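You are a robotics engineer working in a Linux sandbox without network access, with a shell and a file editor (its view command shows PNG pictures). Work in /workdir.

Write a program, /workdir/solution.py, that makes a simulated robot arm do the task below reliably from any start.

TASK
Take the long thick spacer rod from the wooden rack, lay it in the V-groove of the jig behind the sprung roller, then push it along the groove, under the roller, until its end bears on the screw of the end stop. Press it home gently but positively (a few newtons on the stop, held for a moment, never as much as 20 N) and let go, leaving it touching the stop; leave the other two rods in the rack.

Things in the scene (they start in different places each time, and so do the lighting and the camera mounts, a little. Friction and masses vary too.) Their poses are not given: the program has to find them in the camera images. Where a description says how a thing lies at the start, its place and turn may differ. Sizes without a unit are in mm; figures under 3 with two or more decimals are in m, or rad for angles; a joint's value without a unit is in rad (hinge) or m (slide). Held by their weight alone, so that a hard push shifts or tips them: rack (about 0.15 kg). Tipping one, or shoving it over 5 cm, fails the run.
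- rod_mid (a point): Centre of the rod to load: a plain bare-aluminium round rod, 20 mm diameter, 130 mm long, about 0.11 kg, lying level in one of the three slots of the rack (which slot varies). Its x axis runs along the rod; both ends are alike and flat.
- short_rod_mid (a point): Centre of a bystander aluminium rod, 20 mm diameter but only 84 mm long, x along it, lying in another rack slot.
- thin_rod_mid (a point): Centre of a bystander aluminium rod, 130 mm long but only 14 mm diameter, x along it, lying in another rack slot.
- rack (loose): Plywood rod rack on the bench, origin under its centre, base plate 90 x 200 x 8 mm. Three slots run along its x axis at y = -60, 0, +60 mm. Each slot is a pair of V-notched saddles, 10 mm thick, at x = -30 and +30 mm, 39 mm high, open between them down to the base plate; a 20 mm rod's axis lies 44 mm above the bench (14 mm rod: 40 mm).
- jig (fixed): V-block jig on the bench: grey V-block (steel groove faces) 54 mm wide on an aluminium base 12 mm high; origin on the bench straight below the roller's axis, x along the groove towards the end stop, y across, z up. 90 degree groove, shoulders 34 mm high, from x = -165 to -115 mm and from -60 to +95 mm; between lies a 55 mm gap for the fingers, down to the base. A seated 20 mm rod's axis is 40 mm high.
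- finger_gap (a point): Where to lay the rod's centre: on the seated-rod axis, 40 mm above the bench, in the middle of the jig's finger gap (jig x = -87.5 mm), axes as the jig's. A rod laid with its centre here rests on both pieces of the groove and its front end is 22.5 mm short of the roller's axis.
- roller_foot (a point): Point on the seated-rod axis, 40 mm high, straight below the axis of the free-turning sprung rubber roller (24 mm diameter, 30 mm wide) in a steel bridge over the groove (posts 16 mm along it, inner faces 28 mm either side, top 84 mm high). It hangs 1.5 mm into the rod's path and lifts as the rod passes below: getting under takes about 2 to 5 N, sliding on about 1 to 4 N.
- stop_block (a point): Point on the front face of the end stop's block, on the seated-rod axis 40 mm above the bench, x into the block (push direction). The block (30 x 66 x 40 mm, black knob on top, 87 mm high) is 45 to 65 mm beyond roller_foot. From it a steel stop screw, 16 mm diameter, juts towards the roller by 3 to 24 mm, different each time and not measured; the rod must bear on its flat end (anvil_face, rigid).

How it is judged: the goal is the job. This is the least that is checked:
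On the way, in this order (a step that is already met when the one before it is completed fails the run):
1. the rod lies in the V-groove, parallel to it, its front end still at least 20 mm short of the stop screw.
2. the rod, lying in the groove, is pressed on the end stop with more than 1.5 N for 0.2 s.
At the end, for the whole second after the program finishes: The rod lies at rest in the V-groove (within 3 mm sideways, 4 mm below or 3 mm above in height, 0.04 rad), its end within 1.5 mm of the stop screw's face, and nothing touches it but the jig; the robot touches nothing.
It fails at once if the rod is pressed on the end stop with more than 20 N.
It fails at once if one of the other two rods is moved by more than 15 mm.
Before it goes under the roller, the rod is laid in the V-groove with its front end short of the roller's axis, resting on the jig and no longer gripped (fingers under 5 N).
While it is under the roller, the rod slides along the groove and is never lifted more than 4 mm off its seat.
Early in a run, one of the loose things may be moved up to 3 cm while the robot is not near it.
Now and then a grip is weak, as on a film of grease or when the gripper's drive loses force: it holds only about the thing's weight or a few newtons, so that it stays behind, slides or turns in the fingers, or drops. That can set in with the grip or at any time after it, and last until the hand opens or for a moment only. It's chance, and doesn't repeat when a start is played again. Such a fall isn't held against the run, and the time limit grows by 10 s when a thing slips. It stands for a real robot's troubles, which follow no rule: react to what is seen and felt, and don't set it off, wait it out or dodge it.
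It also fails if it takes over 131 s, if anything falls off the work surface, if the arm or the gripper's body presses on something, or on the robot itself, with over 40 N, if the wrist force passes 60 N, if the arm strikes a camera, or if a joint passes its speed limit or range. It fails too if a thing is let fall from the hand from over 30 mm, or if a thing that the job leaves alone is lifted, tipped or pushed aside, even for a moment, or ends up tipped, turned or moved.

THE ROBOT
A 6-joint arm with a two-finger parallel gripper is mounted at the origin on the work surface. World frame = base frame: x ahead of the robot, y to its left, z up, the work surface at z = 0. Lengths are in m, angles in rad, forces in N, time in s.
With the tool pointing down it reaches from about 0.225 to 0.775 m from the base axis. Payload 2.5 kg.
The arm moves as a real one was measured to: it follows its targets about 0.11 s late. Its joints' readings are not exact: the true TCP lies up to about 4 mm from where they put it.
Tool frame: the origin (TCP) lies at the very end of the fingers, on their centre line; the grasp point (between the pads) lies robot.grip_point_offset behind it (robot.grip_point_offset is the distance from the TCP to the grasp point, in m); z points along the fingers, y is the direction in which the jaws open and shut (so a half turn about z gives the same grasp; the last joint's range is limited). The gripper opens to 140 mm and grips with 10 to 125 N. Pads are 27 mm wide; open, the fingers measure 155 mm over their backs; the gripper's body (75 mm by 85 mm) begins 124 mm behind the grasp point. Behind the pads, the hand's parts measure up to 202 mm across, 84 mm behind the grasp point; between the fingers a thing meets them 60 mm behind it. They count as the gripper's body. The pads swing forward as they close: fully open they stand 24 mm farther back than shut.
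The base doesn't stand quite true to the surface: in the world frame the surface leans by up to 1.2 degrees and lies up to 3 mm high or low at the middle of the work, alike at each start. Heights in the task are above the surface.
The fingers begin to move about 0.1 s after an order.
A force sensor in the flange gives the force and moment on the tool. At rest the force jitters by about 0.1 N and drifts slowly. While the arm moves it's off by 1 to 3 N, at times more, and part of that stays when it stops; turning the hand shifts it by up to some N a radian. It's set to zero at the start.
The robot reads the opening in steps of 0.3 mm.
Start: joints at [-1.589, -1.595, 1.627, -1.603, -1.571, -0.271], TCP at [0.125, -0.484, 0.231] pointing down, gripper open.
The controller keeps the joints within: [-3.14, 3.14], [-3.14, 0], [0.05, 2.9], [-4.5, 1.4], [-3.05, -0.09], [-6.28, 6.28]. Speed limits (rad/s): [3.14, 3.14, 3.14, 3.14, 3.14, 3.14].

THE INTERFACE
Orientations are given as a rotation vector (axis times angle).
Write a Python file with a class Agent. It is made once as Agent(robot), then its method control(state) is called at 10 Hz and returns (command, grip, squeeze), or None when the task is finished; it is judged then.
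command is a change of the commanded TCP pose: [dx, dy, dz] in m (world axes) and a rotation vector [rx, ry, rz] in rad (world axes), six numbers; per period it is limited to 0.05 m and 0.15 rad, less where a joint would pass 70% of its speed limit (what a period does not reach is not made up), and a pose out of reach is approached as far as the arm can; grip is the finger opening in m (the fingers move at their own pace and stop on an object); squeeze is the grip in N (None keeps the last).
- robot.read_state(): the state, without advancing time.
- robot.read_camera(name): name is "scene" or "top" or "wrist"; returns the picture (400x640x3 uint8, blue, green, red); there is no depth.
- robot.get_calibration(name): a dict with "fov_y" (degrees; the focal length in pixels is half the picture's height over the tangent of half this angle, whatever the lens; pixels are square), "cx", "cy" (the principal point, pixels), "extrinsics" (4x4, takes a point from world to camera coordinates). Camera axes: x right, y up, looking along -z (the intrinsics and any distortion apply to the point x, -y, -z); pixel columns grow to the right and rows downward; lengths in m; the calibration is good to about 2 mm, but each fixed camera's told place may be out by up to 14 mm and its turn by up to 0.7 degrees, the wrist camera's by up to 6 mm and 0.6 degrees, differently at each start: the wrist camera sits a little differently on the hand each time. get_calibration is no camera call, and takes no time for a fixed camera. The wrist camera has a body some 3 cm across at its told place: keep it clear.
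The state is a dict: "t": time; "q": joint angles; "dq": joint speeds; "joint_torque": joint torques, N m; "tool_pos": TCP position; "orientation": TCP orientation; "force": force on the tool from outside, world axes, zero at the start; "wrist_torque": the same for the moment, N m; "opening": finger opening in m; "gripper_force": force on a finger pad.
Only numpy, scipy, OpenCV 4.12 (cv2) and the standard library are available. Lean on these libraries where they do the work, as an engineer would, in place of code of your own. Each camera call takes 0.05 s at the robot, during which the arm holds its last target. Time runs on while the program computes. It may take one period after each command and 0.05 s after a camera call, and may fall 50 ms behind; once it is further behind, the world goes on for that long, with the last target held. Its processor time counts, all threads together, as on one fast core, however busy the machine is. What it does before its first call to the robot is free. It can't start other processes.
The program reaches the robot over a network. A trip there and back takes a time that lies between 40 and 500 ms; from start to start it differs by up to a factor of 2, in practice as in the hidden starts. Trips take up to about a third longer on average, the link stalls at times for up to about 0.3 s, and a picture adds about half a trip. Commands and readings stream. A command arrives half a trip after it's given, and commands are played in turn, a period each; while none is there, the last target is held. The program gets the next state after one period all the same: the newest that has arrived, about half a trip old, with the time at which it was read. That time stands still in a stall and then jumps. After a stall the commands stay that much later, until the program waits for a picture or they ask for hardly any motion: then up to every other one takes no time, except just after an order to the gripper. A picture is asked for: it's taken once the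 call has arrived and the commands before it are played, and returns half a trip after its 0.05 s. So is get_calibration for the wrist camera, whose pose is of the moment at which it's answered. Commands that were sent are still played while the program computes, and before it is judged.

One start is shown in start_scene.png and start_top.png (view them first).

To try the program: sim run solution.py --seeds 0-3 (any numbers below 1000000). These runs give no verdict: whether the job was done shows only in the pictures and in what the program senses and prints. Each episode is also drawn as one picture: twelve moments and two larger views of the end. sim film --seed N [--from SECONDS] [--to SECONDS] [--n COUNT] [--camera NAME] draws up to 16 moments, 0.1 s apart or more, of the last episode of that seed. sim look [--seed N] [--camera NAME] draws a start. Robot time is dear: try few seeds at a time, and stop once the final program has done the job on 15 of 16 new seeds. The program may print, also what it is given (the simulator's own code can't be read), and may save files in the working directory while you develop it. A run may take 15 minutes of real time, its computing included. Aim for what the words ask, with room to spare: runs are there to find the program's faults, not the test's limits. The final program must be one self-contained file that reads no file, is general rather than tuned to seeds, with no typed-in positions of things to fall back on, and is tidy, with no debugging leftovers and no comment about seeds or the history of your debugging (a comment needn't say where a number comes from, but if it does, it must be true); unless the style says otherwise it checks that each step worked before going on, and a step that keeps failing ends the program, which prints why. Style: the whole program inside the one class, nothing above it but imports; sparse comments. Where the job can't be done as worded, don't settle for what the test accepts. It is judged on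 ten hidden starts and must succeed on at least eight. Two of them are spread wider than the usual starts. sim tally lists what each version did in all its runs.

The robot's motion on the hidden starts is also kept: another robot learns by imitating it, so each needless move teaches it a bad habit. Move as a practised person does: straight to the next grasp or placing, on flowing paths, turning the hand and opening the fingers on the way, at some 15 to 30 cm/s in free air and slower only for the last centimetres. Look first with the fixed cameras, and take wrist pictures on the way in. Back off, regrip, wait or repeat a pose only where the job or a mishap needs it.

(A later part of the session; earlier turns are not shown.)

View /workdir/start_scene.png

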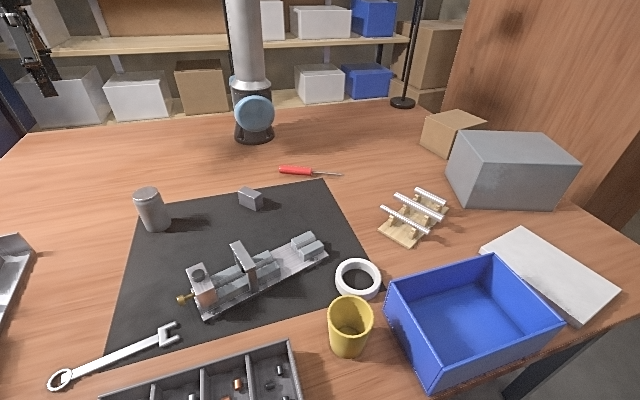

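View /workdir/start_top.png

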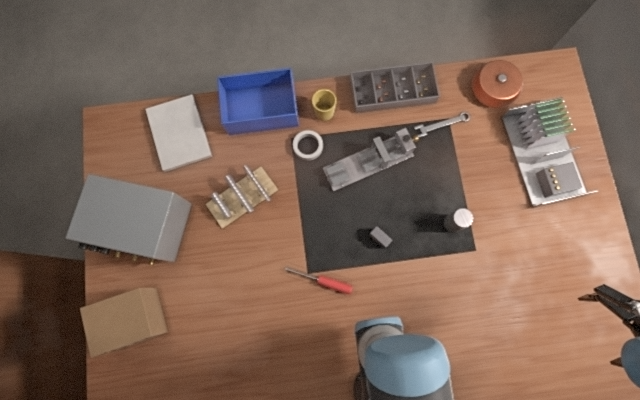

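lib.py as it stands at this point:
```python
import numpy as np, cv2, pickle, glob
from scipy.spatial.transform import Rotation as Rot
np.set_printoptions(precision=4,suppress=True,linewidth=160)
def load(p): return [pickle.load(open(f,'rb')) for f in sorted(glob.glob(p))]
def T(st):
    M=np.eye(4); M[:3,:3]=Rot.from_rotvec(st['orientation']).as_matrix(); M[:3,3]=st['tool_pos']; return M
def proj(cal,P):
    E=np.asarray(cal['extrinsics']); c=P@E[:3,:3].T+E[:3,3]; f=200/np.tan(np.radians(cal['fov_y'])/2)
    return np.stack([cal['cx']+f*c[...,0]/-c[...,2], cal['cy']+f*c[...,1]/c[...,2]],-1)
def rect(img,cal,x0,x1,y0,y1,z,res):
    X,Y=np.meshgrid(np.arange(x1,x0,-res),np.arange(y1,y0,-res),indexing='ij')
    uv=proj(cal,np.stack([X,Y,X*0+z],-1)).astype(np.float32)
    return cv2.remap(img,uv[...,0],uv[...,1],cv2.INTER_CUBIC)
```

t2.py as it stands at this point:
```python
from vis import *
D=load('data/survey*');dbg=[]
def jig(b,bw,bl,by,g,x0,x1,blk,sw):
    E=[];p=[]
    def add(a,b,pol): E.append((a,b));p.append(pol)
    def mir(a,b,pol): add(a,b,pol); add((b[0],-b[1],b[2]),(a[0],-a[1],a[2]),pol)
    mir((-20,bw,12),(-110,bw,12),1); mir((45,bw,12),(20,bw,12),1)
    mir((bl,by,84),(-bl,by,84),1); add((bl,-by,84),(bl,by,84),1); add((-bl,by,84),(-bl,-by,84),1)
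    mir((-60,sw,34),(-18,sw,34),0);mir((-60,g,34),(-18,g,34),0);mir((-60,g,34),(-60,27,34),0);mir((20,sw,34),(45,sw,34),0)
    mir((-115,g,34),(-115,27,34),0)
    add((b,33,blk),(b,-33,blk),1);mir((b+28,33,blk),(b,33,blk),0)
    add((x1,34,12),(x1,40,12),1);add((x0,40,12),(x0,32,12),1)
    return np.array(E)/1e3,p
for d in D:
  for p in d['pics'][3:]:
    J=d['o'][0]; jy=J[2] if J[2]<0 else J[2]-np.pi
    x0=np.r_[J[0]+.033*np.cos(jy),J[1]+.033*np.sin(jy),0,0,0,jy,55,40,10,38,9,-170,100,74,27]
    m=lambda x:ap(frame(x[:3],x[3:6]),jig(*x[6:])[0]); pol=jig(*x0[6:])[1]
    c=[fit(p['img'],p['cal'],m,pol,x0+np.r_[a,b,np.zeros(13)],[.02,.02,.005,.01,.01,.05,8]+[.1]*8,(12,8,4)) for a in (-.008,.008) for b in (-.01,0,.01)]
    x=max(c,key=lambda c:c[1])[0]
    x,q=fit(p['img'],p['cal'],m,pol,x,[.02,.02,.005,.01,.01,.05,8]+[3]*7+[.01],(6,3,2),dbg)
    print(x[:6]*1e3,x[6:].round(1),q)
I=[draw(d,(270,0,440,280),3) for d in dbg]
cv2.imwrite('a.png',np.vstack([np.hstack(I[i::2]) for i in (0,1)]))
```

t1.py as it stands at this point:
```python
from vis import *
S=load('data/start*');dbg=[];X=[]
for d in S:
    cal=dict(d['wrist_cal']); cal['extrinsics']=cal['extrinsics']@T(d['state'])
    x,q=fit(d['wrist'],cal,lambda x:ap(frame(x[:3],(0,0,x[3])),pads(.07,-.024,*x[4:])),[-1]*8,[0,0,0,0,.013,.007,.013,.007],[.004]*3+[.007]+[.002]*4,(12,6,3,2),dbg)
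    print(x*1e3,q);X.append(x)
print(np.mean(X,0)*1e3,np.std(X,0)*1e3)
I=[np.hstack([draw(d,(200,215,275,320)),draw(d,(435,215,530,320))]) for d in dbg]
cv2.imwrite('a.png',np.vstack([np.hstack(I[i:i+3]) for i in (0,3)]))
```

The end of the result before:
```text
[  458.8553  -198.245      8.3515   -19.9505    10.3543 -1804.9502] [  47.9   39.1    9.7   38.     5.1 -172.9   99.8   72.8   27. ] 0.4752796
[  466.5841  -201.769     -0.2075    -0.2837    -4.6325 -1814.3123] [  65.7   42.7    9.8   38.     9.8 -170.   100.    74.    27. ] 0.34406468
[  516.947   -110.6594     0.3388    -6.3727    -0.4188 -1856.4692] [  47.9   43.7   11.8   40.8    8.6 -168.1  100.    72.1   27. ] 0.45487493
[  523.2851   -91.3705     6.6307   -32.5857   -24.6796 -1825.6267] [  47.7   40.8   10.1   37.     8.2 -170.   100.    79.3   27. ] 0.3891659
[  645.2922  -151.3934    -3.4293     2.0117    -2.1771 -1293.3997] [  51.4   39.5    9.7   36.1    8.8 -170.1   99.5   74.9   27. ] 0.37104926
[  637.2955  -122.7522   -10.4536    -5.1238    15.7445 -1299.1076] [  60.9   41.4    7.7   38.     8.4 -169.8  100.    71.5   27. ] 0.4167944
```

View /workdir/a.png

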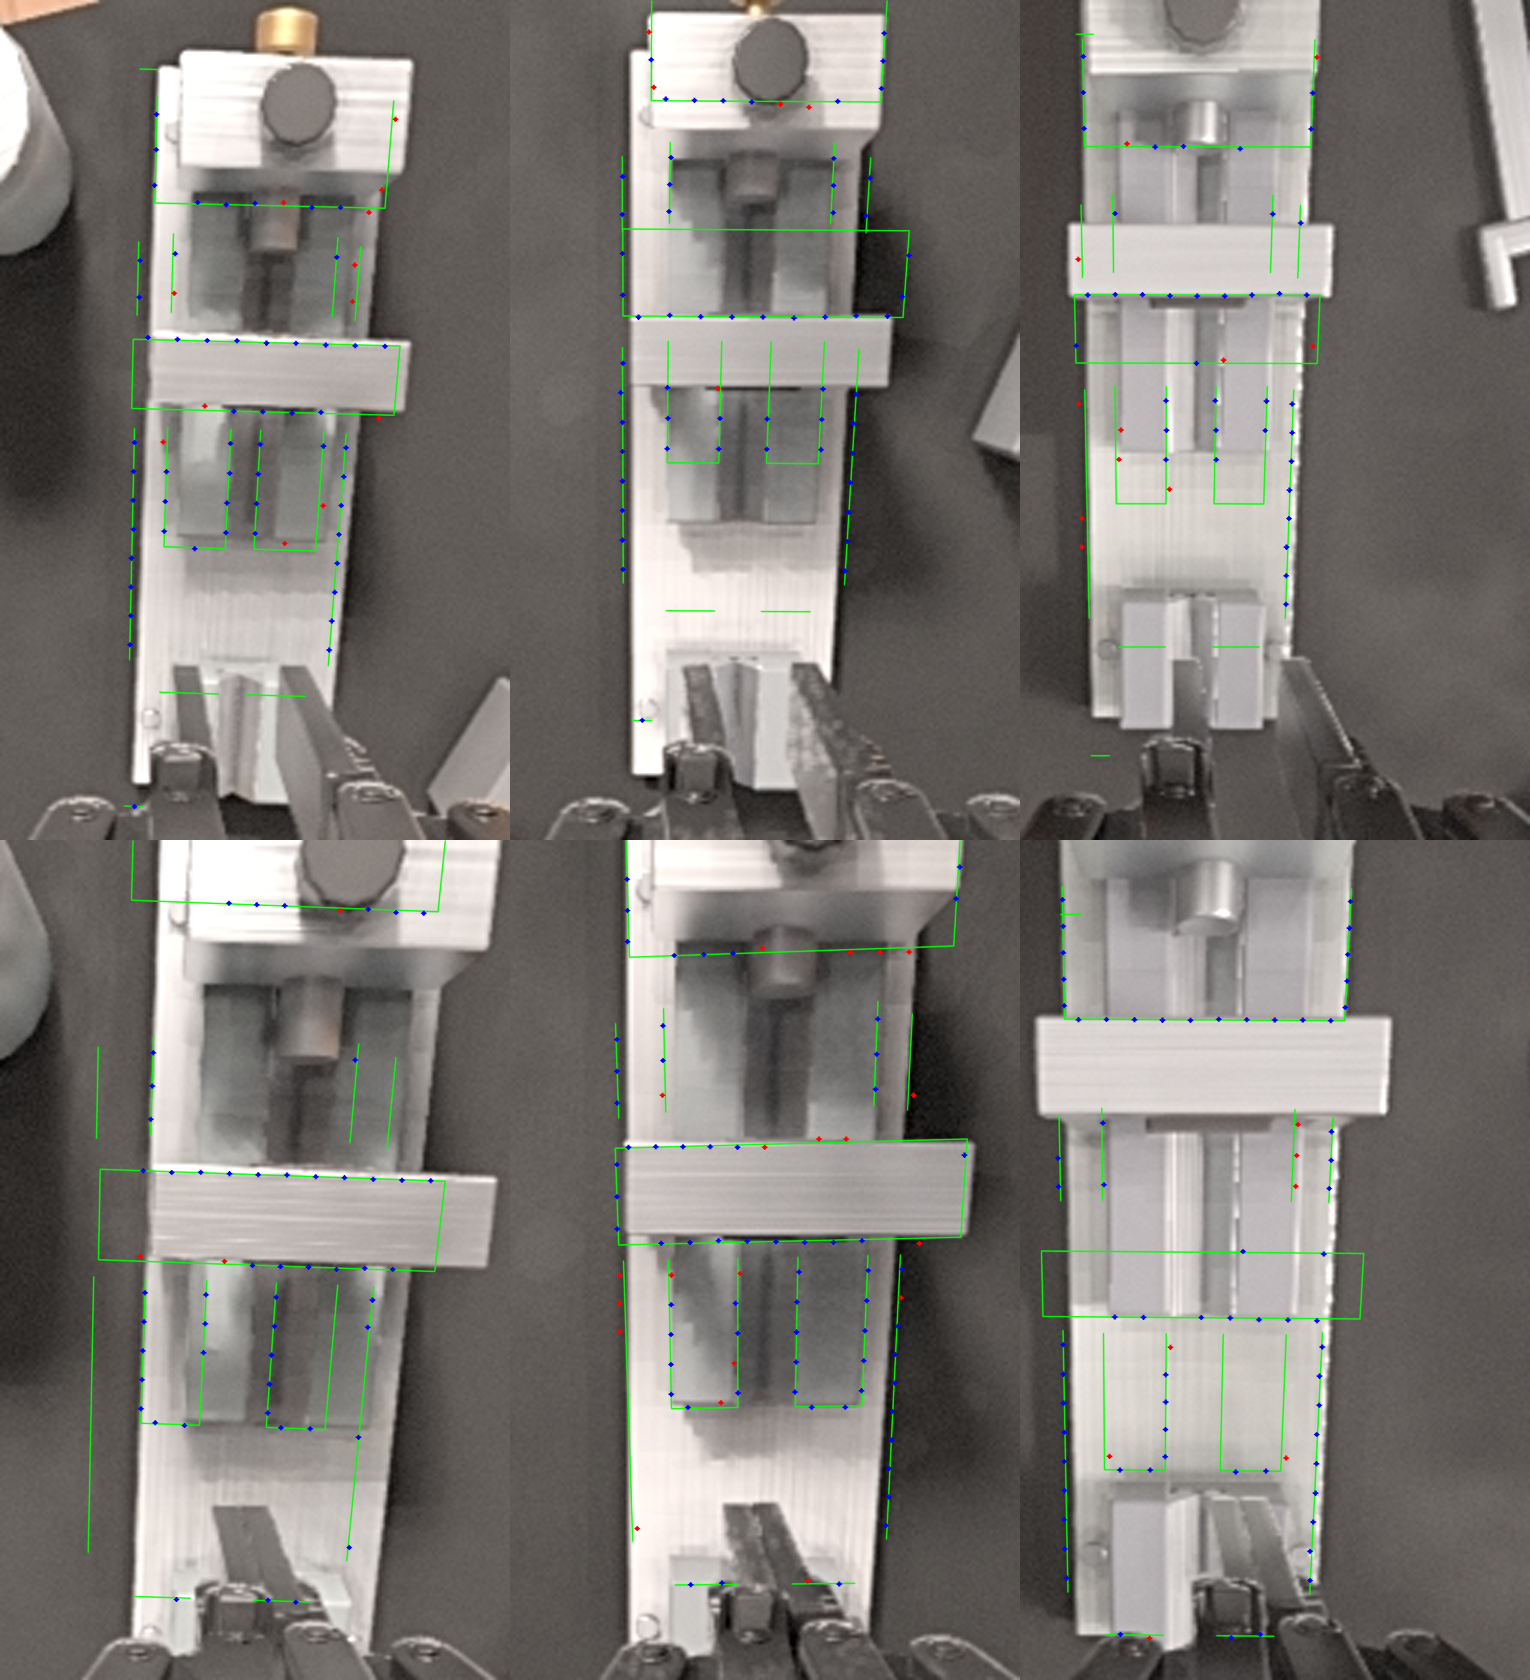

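```bash
cd /workdir; sed -i 's/p.append(pol)/p.append(-pol)/' t2.py; python3 t2.py
```

View /workdir/a.png

```text
[  452.4445  -199.3426    -2.6057   -24.1314    -0.7796 -1817.672 ] [  57.6   40.5   10.2   38.4    9.1 -171.8  100.7   74.3   27. ] 0.8360752
[  453.4237  -199.1312     0.3758   -28.5094     4.5451 -1817.092 ] [  57.3   39.9    9.9   37.9    9.  -170.9  100.    73.7   27. ] 0.81534123
[  522.9288   -89.7925    -0.6954    -9.3787    -0.0693 -1855.1978] [  62.3   40.5    9.8   38.3    8.3 -171.   100.3   73.7   27. ] 0.8482328
[  522.9094   -89.7271     1.8859   -10.2416     3.1779 -1853.9865] [  61.7   40.     9.7   37.7    8.3 -169.8  100.    73.2   27. ] 0.77216333
[  642.3867  -148.5958    -2.9386   -28.2031     3.3026 -1295.0111] [  55.4   40.5    9.2   32.2    8.3 -170.    97.8   75.1   27. ] 0.49964032
[  636.4979  -127.5797    -2.3753   -11.4076     5.2164 -1295.4897] [  56.1   40.3    9.2   38.     9.1 -170.2   99.8   75.4   27. ] 0.37676665
```

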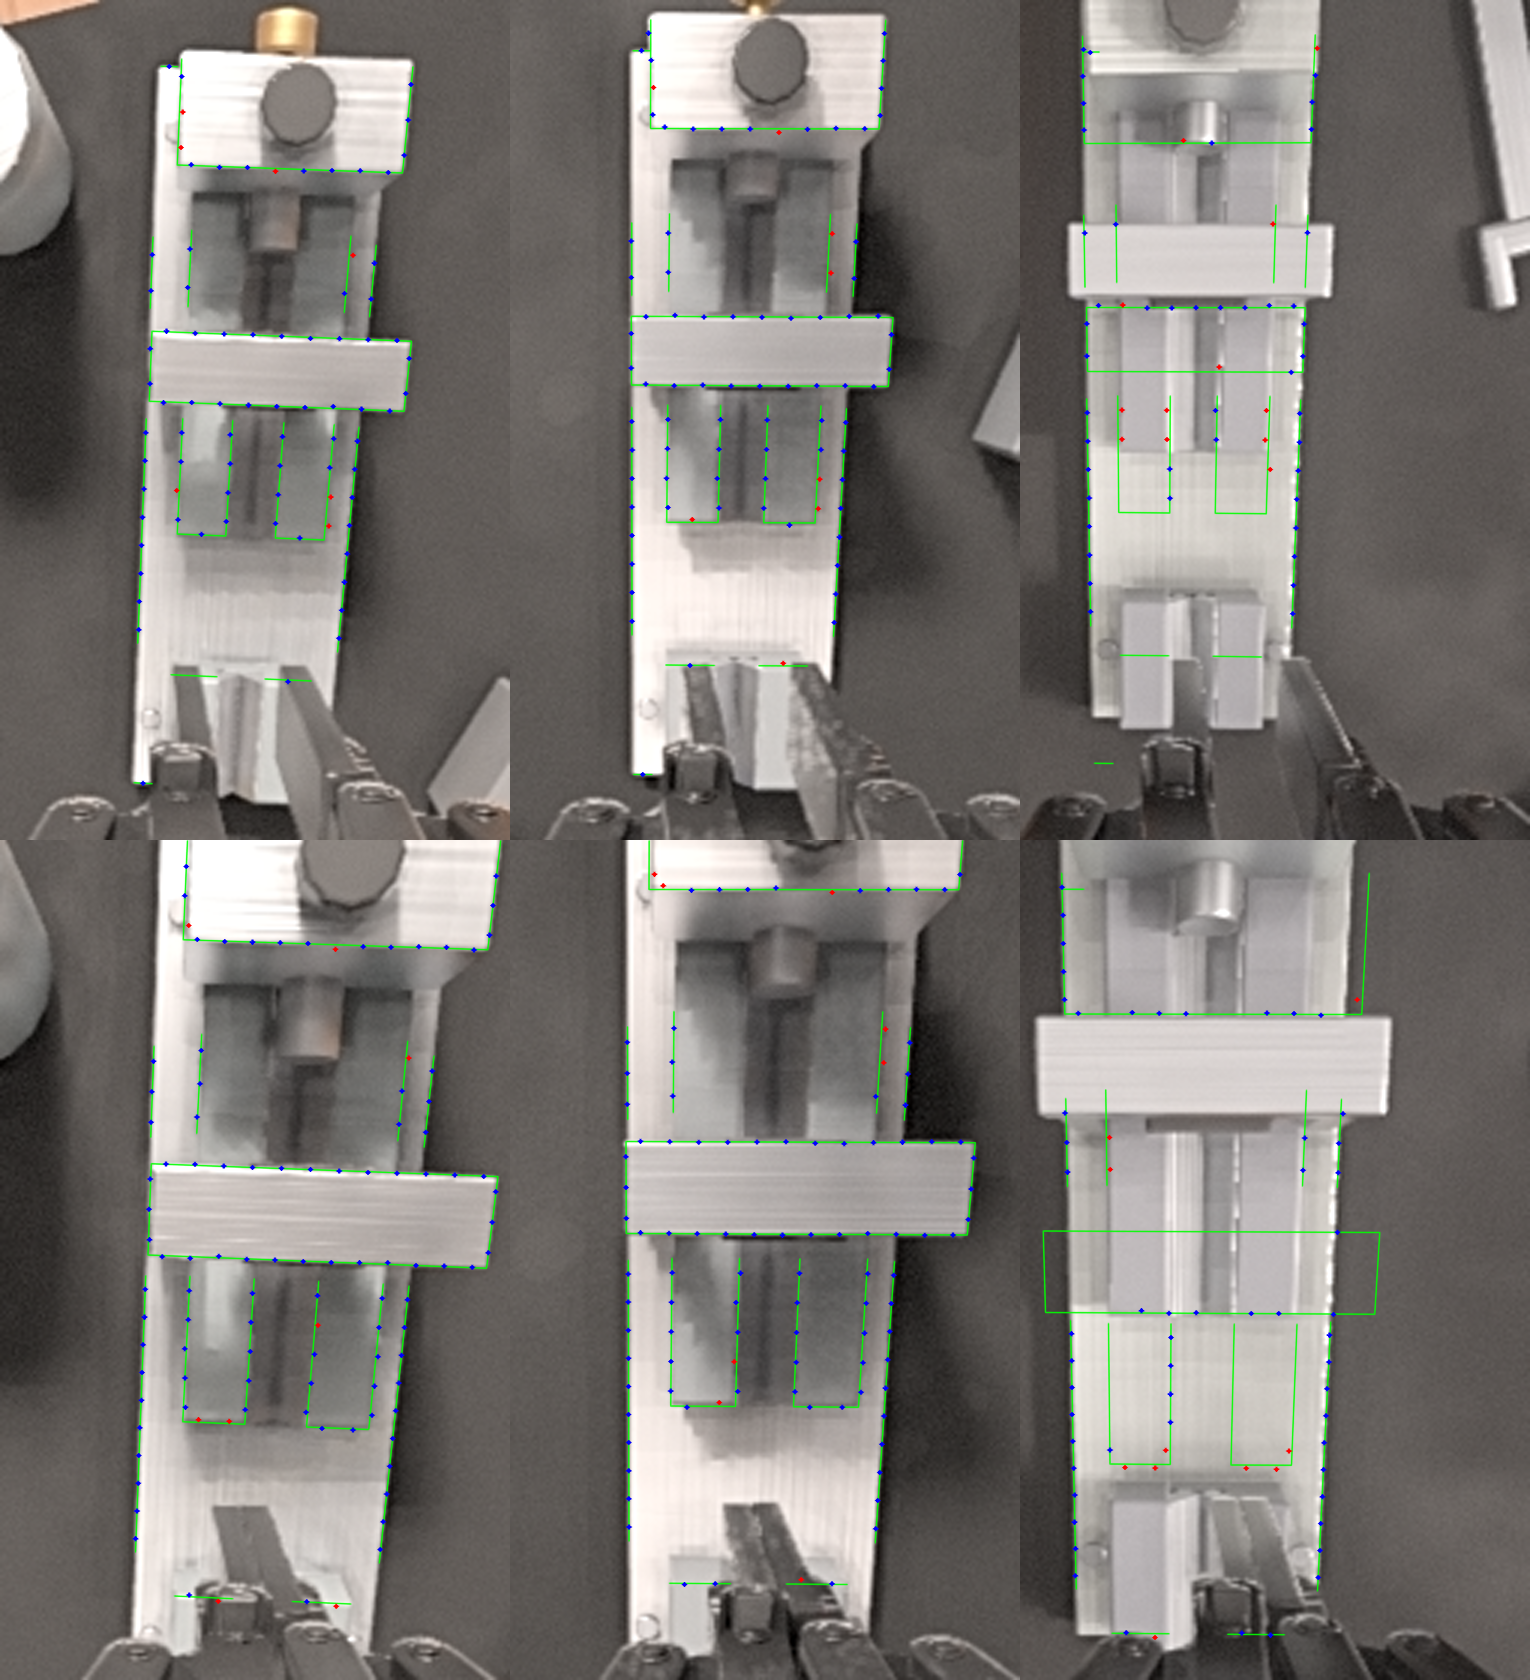

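```bash
cd /workdir; cat > solution.py <<'E'
import cv2
import numpy as np
from scipy.optimize import least_squares
from scipy.spatial.transform import Rotation


class Agent:
    """Loads the long thick rod into the jig and pushes it home on the stop."""

    class Failed(Exception):
        pass

    class Slipped(Exception):
        pass

    PERIOD = 0.1
    HALF, RADIUS = 0.065, 0.010
    # Half length, radius and axis height in the rack.
    RODS = {"load": (0.065, 0.010, 0.044), "short": (0.042, 0.010, 0.044), "thin": (0.065, 0.007, 0.040)}
    SLOTS = (-0.06, 0.0, 0.06)
    GAP_X, SEAT_Z = -0.0875, 0.040
    PAD_HALF, GRASP_DEPTH, PUSH_Z = 0.0135, 0.015, 0.038
    CARRY_Z = 0.125
    SQUEEZE = 25.0
    FAST, MEDIUM, SLOW = 0.27, 0.16, 0.06

    def __init__(self, robot):
        cv2.setNumThreads(1)
        self.robot = robot
        self.holding = False
        self.step = np.zeros(4)
        self.plan = self.run()

    def control(self, state):
        self.state = state
        try:
            return next(self.plan, None)
        except self.Failed as reason:
            print("Stopped:", reason)
            return None

    # ---- The job ----

    def run(self):
        self.pose = self.spot(self.tool(), 0, 0, 0)
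        self.grip = self.state["opening"]
        self.calibrate_wrist()
        top = self.view("top")
        rack, order = self.spot_rack(top, (0.5, 0), (0.35, 0.62), 0.004, np.radians(np.arange(-90, 90, 4)))
        self.jig = self.spot_jig(top)
        rod = yield from self.inspect_rack(rack, order)
        yield from self.pick(rod)
        yield from self.carry()
        yield from self.lay()
        yield from self.get_behind()
        yield from self.push_home()

    def inspect_rack(self, rack, order):
        self.grip = 0.05
        for _ in range(3):
            yield from self.move((self.spot(rack, -0.05, self.SLOTS[order.index("load")], 0.135), self.FAST))
            view = yield from self.look()
            turns = self.pose[3] + np.radians(np.arange(-20, 21, 2))
            rack, order = self.spot_rack(view, rack[:2, 3], (0.17, 0.17), 0.002, turns)
            rod = self.fit_rack(view, rack, order)
            if rod is not None:
                return rod
        raise self.Failed("the long thick rod was not recognised in the rack")

    def pick(self, rod):
        grasp = self.spot(rod, 0, 0, -self.GRASP_DEPTH)
        yield from self.move((grasp + [0, 0, 0.05, 0], self.MEDIUM), (grasp + [0, 0, 0.015, 0], 0.12),
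                             (grasp, self.SLOW))
        yield from self.fingers(0.0)
        if abs(self.state["opening"] - 2 * self.RADIUS) > 0.003:
            raise self.Slipped
        self.holding = True

    def carry(self):
        hover = self.spot(self.jig, self.GAP_X + 0.005, 0, self.CARRY_Z)
        clear = np.r_[self.pose[:2], 0.1, self.pose[3]]
        yield from self.move((self.pose + [0, 0, 0.01, 0], self.SLOW), (clear, 0.2), (hover, self.FAST))
        view = yield from self.look()
        self.jig, self.block, quality = self.fit_jig(view, self.sweep_jig(view, self.jig, 0.04)[0])
        if quality < 0.55:
            raise self.Failed("the jig was not recognised from the wrist")

    def lay(self):
        seat = self.spot(self.jig, self.GAP_X, 0, self.SEAT_Z - self.GRASP_DEPTH)
        yield from self.move((seat + [0, 0, 0.07, 0], self.MEDIUM), (seat + [0, 0, 0.02, 0], 0.12),
                             (seat + [0, 0, 0.005, 0], self.SLOW))
        yield from self.hold(6)
        free = self.state["force"][2]
        while self.state["force"][2] < free + 3 and self.pose[2] > seat[2] - 0.005:
            yield from self.go(self.pose - [0, 0, 0.0003, 0])
        yield from self.hold(6)
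        self.holding = False
        yield from self.fingers(0.034)

    def get_behind(self):
        x = self.GAP_X - self.HALF - self.PAD_HALF - 0.008
        yield from self.move((self.spot(self.jig, self.GAP_X, 0, 0.046), self.SLOW),
                             (self.spot(self.jig, x, 0, self.PUSH_Z), self.MEDIUM))
        self.grip = 0.0
        yield from self.look()
        yield from self.fingers(0.0)

    def push_home(self):
        axis = np.r_[self.jig[:3, 0], 0]
        back = 2 * self.HALF + self.PAD_HALF
        yield from self.move((self.spot(self.jig, self.block - 0.028 - back, 0, self.PUSH_Z), 0.03))
        forces = []
        for _ in range(300):
            yield from self.go(self.pose + 0.00015 * axis)
            forces.append(-self.state["force"] @ axis[:3])
            if len(forces) > 12 and forces[-1] > np.median(forces[-25:]) + 3:
                break
        yield from self.hold(10)
        yield from self.look()
        yield from self.move((self.pose - 0.01 * axis, 0.03), (self.pose - 0.015 * axis + [0, 0, 0.08, 0], self.MEDIUM))
        yield from self.look()

    # ---- Motion; a pose is x, y, z and yaw of the downward-pointing tool ----

    def go(self, pose):
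        self.step, self.pose = pose - self.pose, pose
        yield np.r_[self.step[:3], 0, 0, self.step[3]], self.grip, self.SQUEEZE

    def hold(self, periods):
        for _ in range(periods):
            yield from self.go(self.pose)

    def move(self, *legs):
        poses, times = [self.pose], [0.0]
        for pose, speed in legs:
            change = pose - poses[-1]
            times.append(times[-1] + max(np.linalg.norm(change[:3]) / speed, abs(change[3]) / 1.2, 0.01))
            poses.append(pose)
        # Averaging over a sliding window rounds the corners and ramps the speed.
        lags = np.linspace(0, 0.5, 25)
        window = np.hanning(len(lags))
        for t in np.arange(self.PERIOD, times[-1] + lags[-1] + self.PERIOD / 2, self.PERIOD):
            yield from self.go(np.array([np.average(np.interp(t - lags, times, track), weights=window)
                                         for track in np.transpose(poses)]))

    def fingers(self, opening):
        self.grip = opening
        for _ in range(25):
            gripping = opening == 0 and self.state["gripper_force"] > self.SQUEEZE / 2
            if gripping or abs(self.state["opening"] - opening) < 0.003:
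                return
            yield from self.hold(1)

    # ---- Geometry ----

    @staticmethod
    def frame(x, y, z, roll=0.0, pitch=0.0, yaw=0.0):
        matrix = np.eye(4)
        matrix[:3, :3] = Rotation.from_euler("xyz", (roll, pitch, yaw)).as_matrix()
        matrix[:3, 3] = x, y, z
        return matrix

    @staticmethod
    def apply(matrix, points):
        return np.asarray(points) @ matrix[:3, :3].T + matrix[:3, 3]

    def spot(self, frame, x, y, z):
        yaw = np.arctan2(frame[1, 0], frame[0, 0])
        return np.r_[self.apply(frame, (x, y, z)), yaw]

    def tool(self):
        matrix = self.frame(*self.state["tool_pos"])
        matrix[:3, :3] = Rotation.from_rotvec(self.state["orientation"]).as_matrix()
        return matrix

    # ---- Cameras ----

    def view(self, name):
        return dict(self.robot.get_calibration(name), image=self.robot.read_camera(name))

    def look(self):
        yield from self.hold(1)
        image = self.robot.read_camera("wrist")
        self.state = self.robot.read_state()
        return dict(self.wrist, image=image, extrinsics=self.wrist["extrinsics"] @ np.linalg.inv(self.tool()))

    def project(self, view, points):
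        p = self.apply(view["extrinsics"], points)
        focal = len(view["image"]) / 2 / np.tan(np.radians(view["fov_y"]) / 2)
        return p[..., :2] / p[..., 2:] * [-focal, focal] + [view["cx"], view["cy"]]

    @staticmethod
    def sample(image, pixels, mode=cv2.INTER_LINEAR):
        flat = pixels.reshape(len(pixels), -1, 2).astype(np.float32)
        values = cv2.remap(image, flat, None, mode, borderMode=cv2.BORDER_REPLICATE)
        return values.reshape(pixels.shape[:-1] + image.shape[2:])

    def flatten(self, view, image, frame, xs, ys, z):
        grid = np.stack(np.broadcast_arrays(xs[:, None], ys, z), -1)
        return self.sample(image, self.project(view, self.apply(frame, grid)))

    @staticmethod
    def metal(image):
        image = cv2.GaussianBlur(image, (0, 0), 0.7).astype(np.float32) + 1
        grey = (image.min(2) / image.max(2) - 0.66) / 0.18
        bright = (image[..., 1] / np.percentile(image[::4, ::4, 1], 65) - 0.62) / 0.3
        return np.clip(grey, 0, 1) * np.clip(bright, 0, 1).astype(np.float32)

    # ---- Rough search ----

    def match_bars(self, view, bars, z, centre, span, cell, turns):
        """Best place and turn for parallel metal bars (offset, length, width) at height z."""
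        xs, ys = (c + np.arange(-s, s, cell) for c, s in zip(centre, span))
        length = max(bar[1] for bar in bars) + 0.036
        width = 2 * max(bar[0] + bar[2] / 2 for bar in bars) + 0.04
        n = int(np.hypot(length, width) / cell / 2) + 1
        metal = self.flatten(view, self.metal(view["image"]), np.eye(4), xs, ys, z)
        metal = cv2.copyMakeBorder(metal, n, n, n, n, cv2.BORDER_REPLICATE)
        a, b = np.mgrid[-n:n + 1, -n:n + 1] * cell
        scores = []
        for turn in turns:
            x, y = a * np.cos(turn) + b * np.sin(turn), b * np.cos(turn) - a * np.sin(turn)
            *inner, outer = (np.clip((dx / 2 - abs(x)) / cell + 0.5, 0, 1)
                             * np.clip((dy / 2 - abs(y - offset)) / cell + 0.5, 0, 1)
                             for offset, dx, dy in bars + [(0, length, width)])
            inner = sum(inner)
            kernel = inner / inner.sum() - (outer - inner) / (outer - inner).sum()
            scores.append(cv2.matchTemplate(metal, kernel.astype(np.float32), cv2.TM_CCORR))
        k, i, j = np.unravel_index(np.argmax(scores), np.shape(scores))
        return self.frame(xs[i], ys[j], 0, yaw=turns[k]), scores[k][i, j]

    def spot_rack(self, view, *search):
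        rack, score = self.match_bars(view, [(y, 0.115, 0.018) for y in self.SLOTS], 0.043, *search)
        metal = self.metal(view["image"])
        xs, ys = np.arange(-0.08, 0.08, 0.001), np.arange(-0.02, 0.0205, 0.001)
        patches = np.array([self.flatten(view, metal, rack, xs, ys + y, 0.043) for y in self.SLOTS])
        short = patches[:, abs(xs) > 0.046].max(2).sum(1).argmin()
        middle = patches[:, abs(xs) < 0.055].mean(1)
        widths = middle.sum(1) / (middle.max(1) + 1e-6)
        load = max({0, 1, 2} - {short}, key=lambda i: widths[i])
        return rack, ["short" if i == short else "load" if i == load else "thin" for i in range(3)]

    def spot_jig(self, view):
        base, score = self.match_bars(view, [(0, 0.27, 0.08)], 0.02, (0.5, 0), (0.35, 0.62), 0.004,
                                      np.radians(np.arange(-180, 0, 4)))
        ends = [base @ self.frame(0, 0, 0, yaw=turn) @ self.frame(0.035, 0, 0) for turn in (0, np.pi)]
        return max((self.sweep_jig(view, jig, 0.014) for jig in ends), key=lambda found: found[1])[0]

    def sweep_jig(self, view, jig, span):
        edges, signs = self.jig_edges()
        index, share = self.split(np.linalg.norm(edges[:, 1] - edges[:, 0], axis=1) / 0.007)
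        points = edges[index, 0] + share * (edges[index, 1] - edges[index, 0])
        normals = self.normals(self.project(view, self.apply(jig, edges)))[index]
        blue = cv2.GaussianBlur(view["image"][..., 0].astype(np.float32), (0, 0), 1.0)
        slope = np.dstack(np.gradient(blue)[::-1])
        steps = np.arange(-span, span + 0.001, 0.002)
        shifts = np.stack(np.meshgrid(steps, steps, [0]), -1).reshape(-1, 1, 3)
        found = []
        for turn in np.radians(np.arange(-4.5, 5, 1.5)):
            turned = jig @ self.frame(0, 0, 0, yaw=turn)
            rise = (self.sample(slope, self.project(view, self.apply(turned, points + shifts))) * normals).sum(2)
            scores = np.tanh(np.where(signs[index], rise * signs[index], abs(rise) / 2) / 10).mean(1)
            found.append((turned @ self.frame(*shifts[scores.argmax(), 0]), scores.max()))
        return max(found, key=lambda item: item[1])

    # ---- Edge models; an edge's sign is 1 if it is brighter on its right, -1 if darker, 0 if unknown ----

    @staticmethod
    def chain(points):
        points = np.asarray(points, float)
        return np.stack([points[:-1], points[1:]], 1)

    def jig_edges(self, block=None):
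        left = [((-0.110, 0.040, 0.012), (-0.020, 0.040, 0.012), 1),  # base
                ((0.025, 0.040, 0.012), (0.050, 0.040, 0.012), 1),
                ((-0.010, 0.000, 0.084), (-0.010, 0.038, 0.084), 1),  # bridge
                ((-0.010, 0.038, 0.084), (0.010, 0.038, 0.084), 1),
                ((0.010, 0.038, 0.084), (0.010, 0.000, 0.084), 1),
                ((-0.060, 0.027, 0.034), (-0.020, 0.027, 0.034), 0),  # shoulders
                ((-0.060, 0.010, 0.034), (-0.060, 0.027, 0.034), 0),
                ((0.022, 0.027, 0.034), (0.045, 0.027, 0.034), 0)]
        if block is not None:
            left += [((block, 0.008, 0.074), (block, 0.033, 0.074), 1),
                     ((block, 0.033, 0.074), (block + 0.03, 0.033, 0.074), 0),
                     ((block + 0.03, 0.033, 0.074), (block + 0.03, 0.012, 0.074), 1)]
        edges, signs = np.array([edge[:2] for edge in left]), [edge[2] for edge in left]
        return np.concatenate([edges, edges[:, ::-1] * [1, -1, 1]]), np.tile(signs, 2)

    def rod_edges(self, view, rod, half, radius):
        eye = np.linalg.inv(view["extrinsics"] @ rod)[:3, 3]
        facing = np.arctan2(eye[1], eye[2])
        outline = []
        for end in (1, -1):
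            arc = end * np.linspace(np.pi / 2, -np.pi / 2, 5)
            arc = facing + (np.pi - arc if end * eye[0] > half else arc)
            outline += [(end * half, radius * np.sin(a), radius * np.cos(a)) for a in arc]
        return self.chain(self.apply(rod, outline + outline[:1]))

    # ---- Fine fits ----

    @staticmethod
    def split(lengths):
        counts = np.maximum(1, lengths.astype(int))
        share = np.concatenate([(np.arange(n) + 0.5) / n for n in counts])
        return np.repeat(np.arange(len(counts)), counts), share[:, None]

    @staticmethod
    def normals(lines):
        along = lines[:, 1] - lines[:, 0]
        return along[:, ::-1] * [-1, 1] / np.linalg.norm(along, axis=1, keepdims=True)

    def fit(self, view, model, signs, spread, reaches):
        """Offsets that lay the model's edges on the picture's, and the share of the edges that match."""
        spread = np.array(spread)
        x = np.zeros(len(spread))
        image = cv2.GaussianBlur(view["image"].astype(np.float32), (0, 0), 0.7)
        lines = self.project(view, model(x))
        index, share = self.split(np.linalg.norm(lines[:, 1] - lines[:, 0], axis=1) / 9)
        signs = np.broadcast_to(signs, len(lines))[index, None]
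        pieces = (lines[:, 1] - lines[:, 0])[index] / np.bincount(index)[index, None]
        normals = self.normals(lines)[index]

        def middles(x):
            lines = self.project(view, model(x))[index]
            return lines[:, 0] + share * (lines[:, 1] - lines[:, 0])

        def misses(x):
            return ((middles(x) - targets) * normals).sum(1)

        def cost(x):
            miss = misses(x) / max(0.5, reach / 5)
            return np.r_[weights * np.sign(miss) * np.sqrt(np.log1p(miss ** 2)), x / spread]

        for reach in reaches:
            middle = middles(x)
            across = np.arange(-reach - 0.5, reach + 0.51, 0.125)
            strips = middle[:, None] + across[:, None] * normals[:, None]
            profile = np.mean([self.sample(image, strips + s * pieces[:, None], cv2.INTER_CUBIC)
                               for s in np.linspace(-0.38, 0.38, 5)], 0)
            rise, across = np.atleast_3d(profile[:, 8:] - profile[:, :-8]), across[4:-4]
            strength = abs(rise).max(2) * (rise.sum(2) * signs >= 0)
            best = (strength * np.exp(-0.5 * (across / reach) ** 2)).argmax(1)
            seen = ((middle > 3) & (middle < np.array(image.shape[1::-1]) - 4)).all(1)
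            weights = np.clip(strength[np.arange(len(best)), best] / 15, 0, 1) * seen * (abs(across[best]) < reach)
            targets = middle + across[best, None] * normals
            x = least_squares(cost, x, x_scale=spread, method="lm", ftol=1e-3).x
        return x, (weights * (abs(misses(x)) < 1)).sum() / max(seen.sum(), len(seen) / 2)

    def calibrate_wrist(self):
        """Corrects the wrist camera's mount from the visible outline of the wide-open pads."""
        view = self.view("wrist")
        view["extrinsics"] = view["extrinsics"] @ self.tool()
        half, inner, outer, tip = 0.0127, 0.0704, 0.0767, -0.024
        pad = np.array([(half, outer, tip - 0.04), (half, outer, tip), (half, inner, tip),
                        (-half, inner, tip), (-half, inner, tip - 0.04)])
        edges = np.concatenate([self.chain(pad * [1, -1, 1]), self.chain(pad[::-1])])
        x, quality = self.fit(view, lambda x: self.apply(self.frame(*x[:3], yaw=x[3]), edges), -1,
                              (0.004, 0.004, 0.004, 0.006), (12, 6, 3, 2))
        if quality < 0.6:
            raise self.Failed("the wrist camera does not see the finger pads")
        self.wrist = dict(view, extrinsics=view["extrinsics"] @ self.frame(*x[:3], yaw=x[3]))

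    def fit_rack(self, view, rack, order):
        plate = self.chain([(0.045 * x, 0.1 * y, 0.008) for x, y in ((1, 1), (1, -1), (-1, -1), (-1, 1), (1, 1))])

        def rod(x, slot):
            return rack @ self.frame(*x[:6]) @ self.frame(x[6 + slot], self.SLOTS[slot], self.RODS[order[slot]][2])

        def model(x):
            rods = [self.rod_edges(view, rod(x, slot), *self.RODS[name][:2]) for slot, name in enumerate(order)]
            return np.concatenate(rods + [self.apply(rack @ self.frame(*x[:6]), plate)])

        x, quality = self.fit(view, model, 0, [0.006] * 3 + [0.012, 0.012, 0.03] + [0.006] * 3, (7, 5, 3, 2))
        return rod(x, order.index("load")) if quality > 0.5 else None

    def fit_jig(self, view, jig):
        def model(x):
            return self.apply(jig @ self.frame(*x[:6]), self.jig_edges(0.055 + x[6])[0])

        x, quality = self.fit(view, model, self.jig_edges(0.055)[1],
                              (0.004, 0.004, 0.005, 0.012, 0.012, 0.02, 0.02), (14, 6, 3, 2))
        return jig @ self.frame(*x[:6]), 0.055 + x[6], quality
E
cat > wrap.py <<'E'

import pickle, time, traceback
Base = Agent
class Agent(Base):
    def __init__(s, robot):
        super().__init__(robot); s.log=[]; s.pics=[]; s.fits=[]; s.name=f'/workdir/data/TAG_{time.time_ns()%10**12}.pkl'
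        print(s.name)
    def phase(s):
        g=s.plan; n=[]
        while g is not None and hasattr(g,'gi_code'):
            n.append(g.gi_code.co_name); g=g.gi_yieldfrom
        return '/'.join(n[1:])
    def view(s,name):
        v=super().view(name); s.pics.append((name,dict(v),s.state)); return v
    def look(s):
        v=yield from super().look(); s.pics.append((s.log[-1][3],v,s.state)); return v
    def fit(s,view,model,*a,**k):
        r=super().fit(view,model,*a,**k)
        s.fits.append((len(s.pics)-1,s.project(view,model(r[0])),r,model.__qualname__.split('.')[1])); return r
    def save(s):
        pickle.dump({k:v for k,v in vars(s).items() if k not in('robot','plan')},open(s.name,'wb'))
    def control(s, st):
        try: c=super().control(st)
        except Exception: traceback.print_exc(); print(traceback.format_exc()); c=None
        s.log.append((st,s.pose.copy(),s.grip,s.phase()))
        if c is None or len(s.log)%10==0: s.save()
        if c is None: print(' '.join(f'{f[3]}:{f[2][1]:.2f}' for f in s.fits))
        return c
E
cat > dev.sh <<'E'
#!/bin/bash
# dev.sh TAG SEEDS [extra]
cd /workdir; { cat solution.py; sed "s/TAG/$1/" wrap.py; [ -n "$3" ] && cat $3; } > dev.py; sim run dev.py --seeds $2
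E
chmod +x dev.sh
cat >> lib.py <<'E'
def overlay(img,lines,box,k=3):
    x0,y0,x1,y1=box
    im=cv2.resize(img[y0:y1,x0:x1],None,fx=k,fy=k,interpolation=cv2.INTER_CUBIC); f=lambda u:tuple(np.int32(np.round(((u-[x0,y0]+.5)*k-.5)*4)).tolist())
    for a,b in lines: cv2.line(im,f(a),f(b),(0,255,0),1,cv2.LINE_AA,2)
    return im
def tile(I,n):
    I=list(I)+[I[0]*0]*(-len(I)%n); return np.vstack([np.hstack(I[i:i+n]) for i in range(0,len(I),n)])
def p6(M): return np.r_[M[:3,3]*1e3,Rot.from_matrix(M[:3,:3]).as_euler('xyz',degrees=True)].round(1)
E
cat > t3.py <<'E'
from lib import *
import time
from solution import Agent
class A(Agent):
    def fit(s,view,model,*a):
        t=time.process_time(); r=super().fit(view,model,*a); s.last=s.project(view,model(r[0])); print('   q %.2f t %.2f'%(r[1],time.process_time()-t),r[0]*1e3); return r
    def sweep_jig(s,*a):
        t=time.process_time(); r=super().sweep_jig(*a); print('   sweep %.2f t %.2f'%(r[1],time.process_time()-t),end=''); return r
a=A(None)
for d in load('data/start*'):
    v=dict(d['top_cal'],image=d['top']); t=time.process_time()
    r,o=a.spot_rack(v,(0.5, 0), (0.35, 0.62), 0.004, np.radians(np.arange(-90, 90, 4))); j=a.spot_jig(v)
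    print(p6(r),o,p6(j),time.process_time()-t)
I=[]
for d in load('data/survey*'):
    v=dict(d['pics'][0]['cal'],image=d['pics'][0]['img'])
    r,o=a.spot_rack(v,(0.5, 0), (0.35, 0.62), 0.004, np.radians(np.arange(-90, 90, 4))); j=a.spot_jig(v);print(o)
    for p in d['pics'][1:3]:
        v=dict(p['cal'],image=p['img'])
        r2,o=a.spot_rack(v,r[:2,3],(.17,.17),.002,a.spot(r,0,0,0)[3]+np.radians(np.arange(-20,21,2)))
        rod=a.fit_rack(v,r2,o); print(o,rod is not None and p6(rod)); I.append(overlay(p['img'],a.last,(230,100,470,320),2))
    for p in d['pics'][3:]:
        v=dict(p['cal'],image=p['img']); J,b,q=a.fit_jig(v,a.sweep_jig(v,j,.04)[0]); print(p6(J),b);I.append(overlay(p['img'],a.last,(230,0,470,220),2))
cv2.imwrite('a.png',tile(I,4))
E
python3 t3.py
```

View /workdir/a.png

```text
   sweep 0.80 t 0.01   sweep 0.49 t 0.01[646. 296.   0.   0.   0.   2.] ['load', 'thin', 'short'] [ 530.3  -94.9    0.     0.     0.  -107. ] 0.253382416
   sweep 0.82 t 0.01   sweep 0.42 t 0.01[550. 280.   0.   0.   0.   2.] ['thin', 'load', 'short'] [ 468.6 -205.6    0.     0.     0.  -104. ] 0.19672466599999994
   sweep 0.77 t 0.01   sweep 0.51 t 0.01[526. 372.   0.   0.   0.   2.] ['short', 'load', 'thin'] [ 638.2 -151.8    0.     0.     0.   -74.5] 0.2121783709999998
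   sweep 0.79 t 0.01   sweep 0.47 t 0.01[410. 344.   0.   0.   0.  26.] ['load', 'thin', 'short'] [ 623.2 -214.8    0.     0.     0.   -88. ] 0.20145895599999997
   sweep 0.80 t 0.01   sweep 0.46 t 0.01[646. 288.   0.   0.   0.   2.] ['load', 'thin', 'short'] [ 569.9 -161.     0.     0.     0.  -104. ] 0.21214440199999984
   sweep 0.82 t 0.01   sweep 0.48 t 0.01[510. 324.   0.   0.   0.   2.] ['thin', 'load', 'short'] [ 642.1 -137.2    0.     0.     0.   -97. ] 0.20483158899999987
   sweep 0.82 t 0.01   sweep 0.48 t 0.01[490. 332.   0.   0.   0. -10.] ['load', 'short', 'thin'] [ 646.8 -143.1    0.     0.     0.   -93.5] 0.2113813099999997
   sweep 0.81 t 0.01   sweep 0.49 t 0.01[582. 188.   0.   0.   0. -22.] ['short', 'thin', 'load'] [ 649.9 -103.4    0.     0.     0.   -98.5] 0.18777913300000026
   sweep 0.82 t 0.01   sweep 0.44 t 0.01[498. 152.   0.   0.   0. -26.] ['load', 'short', 'thin'] [ 648.1 -162.5    0.     0.     0.   -80. ] 0.21784408300000013
   sweep 0.75 t 0.01   sweep 0.49 t 0.01[470. 384.   0.   0.   0. -22.] ['load', 'thin', 'short'] [ 528.3 -135.9    0.     0.     0.   -81.5] 0.21096746
   sweep 0.80 t 0.01   sweep 0.44 t 0.01[506. 280.   0.   0.   0.   2.] ['thin', 'short', 'load'] [ 600.  -145.6    0.     0.     0.  -103. ] 0.20185399700000017
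   sweep 0.80 t 0.01   sweep 0.43 t 0.01[438. 356.   0.   0.   0.  14.] ['short', 'load', 'thin'] [ 414.6  -54.1    0.     0.     0.  -105.5] 0.21574604299999978
   sweep 0.82 t 0.01   sweep 0.42 t 0.01['thin', 'load', 'short']
   q 0.65 t 0.08 [ -8.3929   0.4712   0.8988  12.6756   3.8005 -17.353    0.5671   4.8151   7.7548]
['load', 'thin', 'short'] [535.5 213.5  44.1   0.7   0.2   3. ]
   q 0.63 t 0.08 [ -8.2153   0.6239   0.316   12.4251   0.4273 -18.1615   0.8252   6.3548   9.2482]
['load', 'thin', 'short'] [535.7 213.6  43.6   0.7   0.    3. ]
   sweep 0.77 t 0.07   q 0.88 t 0.02 [ -0.761   -0.7204   0.1784 -22.9144   6.9221  -1.8247   2.2085]
[ 453.  -198.9    0.2   -1.3    0.4 -104.1] 0.0572084619415788
   sweep 0.75 t 0.07   q 0.93 t 0.03 [ -0.1963  -0.2848  -0.307  -26.2332  -0.479   -0.5846   2.3094]
[ 453.3 -199.5   -0.3   -1.5   -0.  -104. ] 0.05730944511413326
   sweep 0.80 t 0.01   sweep 0.49 t 0.01['load', 'thin', 'short']
   q 0.71 t 0.06 [-5.9988  0.3575 -1.1751  2.1896  9.1379 11.3573  0.121   0.3336  7.0851]
['load', 'thin', 'short'] [635.3 234.1  42.7   0.1   0.5   2.7]
   q 0.71 t 0.08 [-5.6294  1.9059 -1.6293 -0.7413  6.5803  9.4806 -1.5263  0.1855  8.1289]
['load', 'thin', 'short'] [633.7 233.7  42.4  -0.    0.4   2.5]
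   sweep 0.73 t 0.07   q 0.90 t 0.02 [ -1.8218  -0.1869   1.2099  -8.864   11.2905 -13.0406   6.8583]
[ 523.4  -89.     1.2   -0.5    0.6 -106.2] 0.06185827335164446
   sweep 0.73 t 0.07   q 0.89 t 0.03 [ -1.1514  -0.5868   0.7257  -9.7075   5.3047 -12.9844   6.8691]
[ 522.9  -89.5    0.7   -0.6    0.3 -106.2] 0.06186913176510594
   sweep 0.77 t 0.01   sweep 0.51 t 0.01['short', 'load', 'thin']
   q 0.71 t 0.06 [-8.0625  2.845   0.5625  1.8127 13.1524 -6.3049  5.5729  5.6127  8.4203]
['short', 'load', 'thin'] [533.9 354.6  44.5   0.1   0.8   3.6]
   q 0.54 t 0.10 [ 1.5804  2.513  -0.0089  2.5304  3.5239 -1.5811 -2.7619 -2.9985  0.2425]
['short', 'load', 'thin'] [534.6 354.3  44.    0.1   0.2   3.9]
   sweep 0.71 t 0.07   q 0.82 t 0.03 [ -0.1451   1.1137  -0.843  -13.945    4.9318   7.0054  -3.1014]
[ 648.4 -169.6   -0.8   -0.8    0.3  -74.1] 0.05189858886360629
   sweep 0.72 t 0.07   q 0.75 t 0.03 [ -0.4343  -1.0142  -2.4251 -14.1189  15.0979   3.716    0.    ]
[ 648.2 -169.3   -2.4   -0.8    0.9  -74.3] 0.055
```

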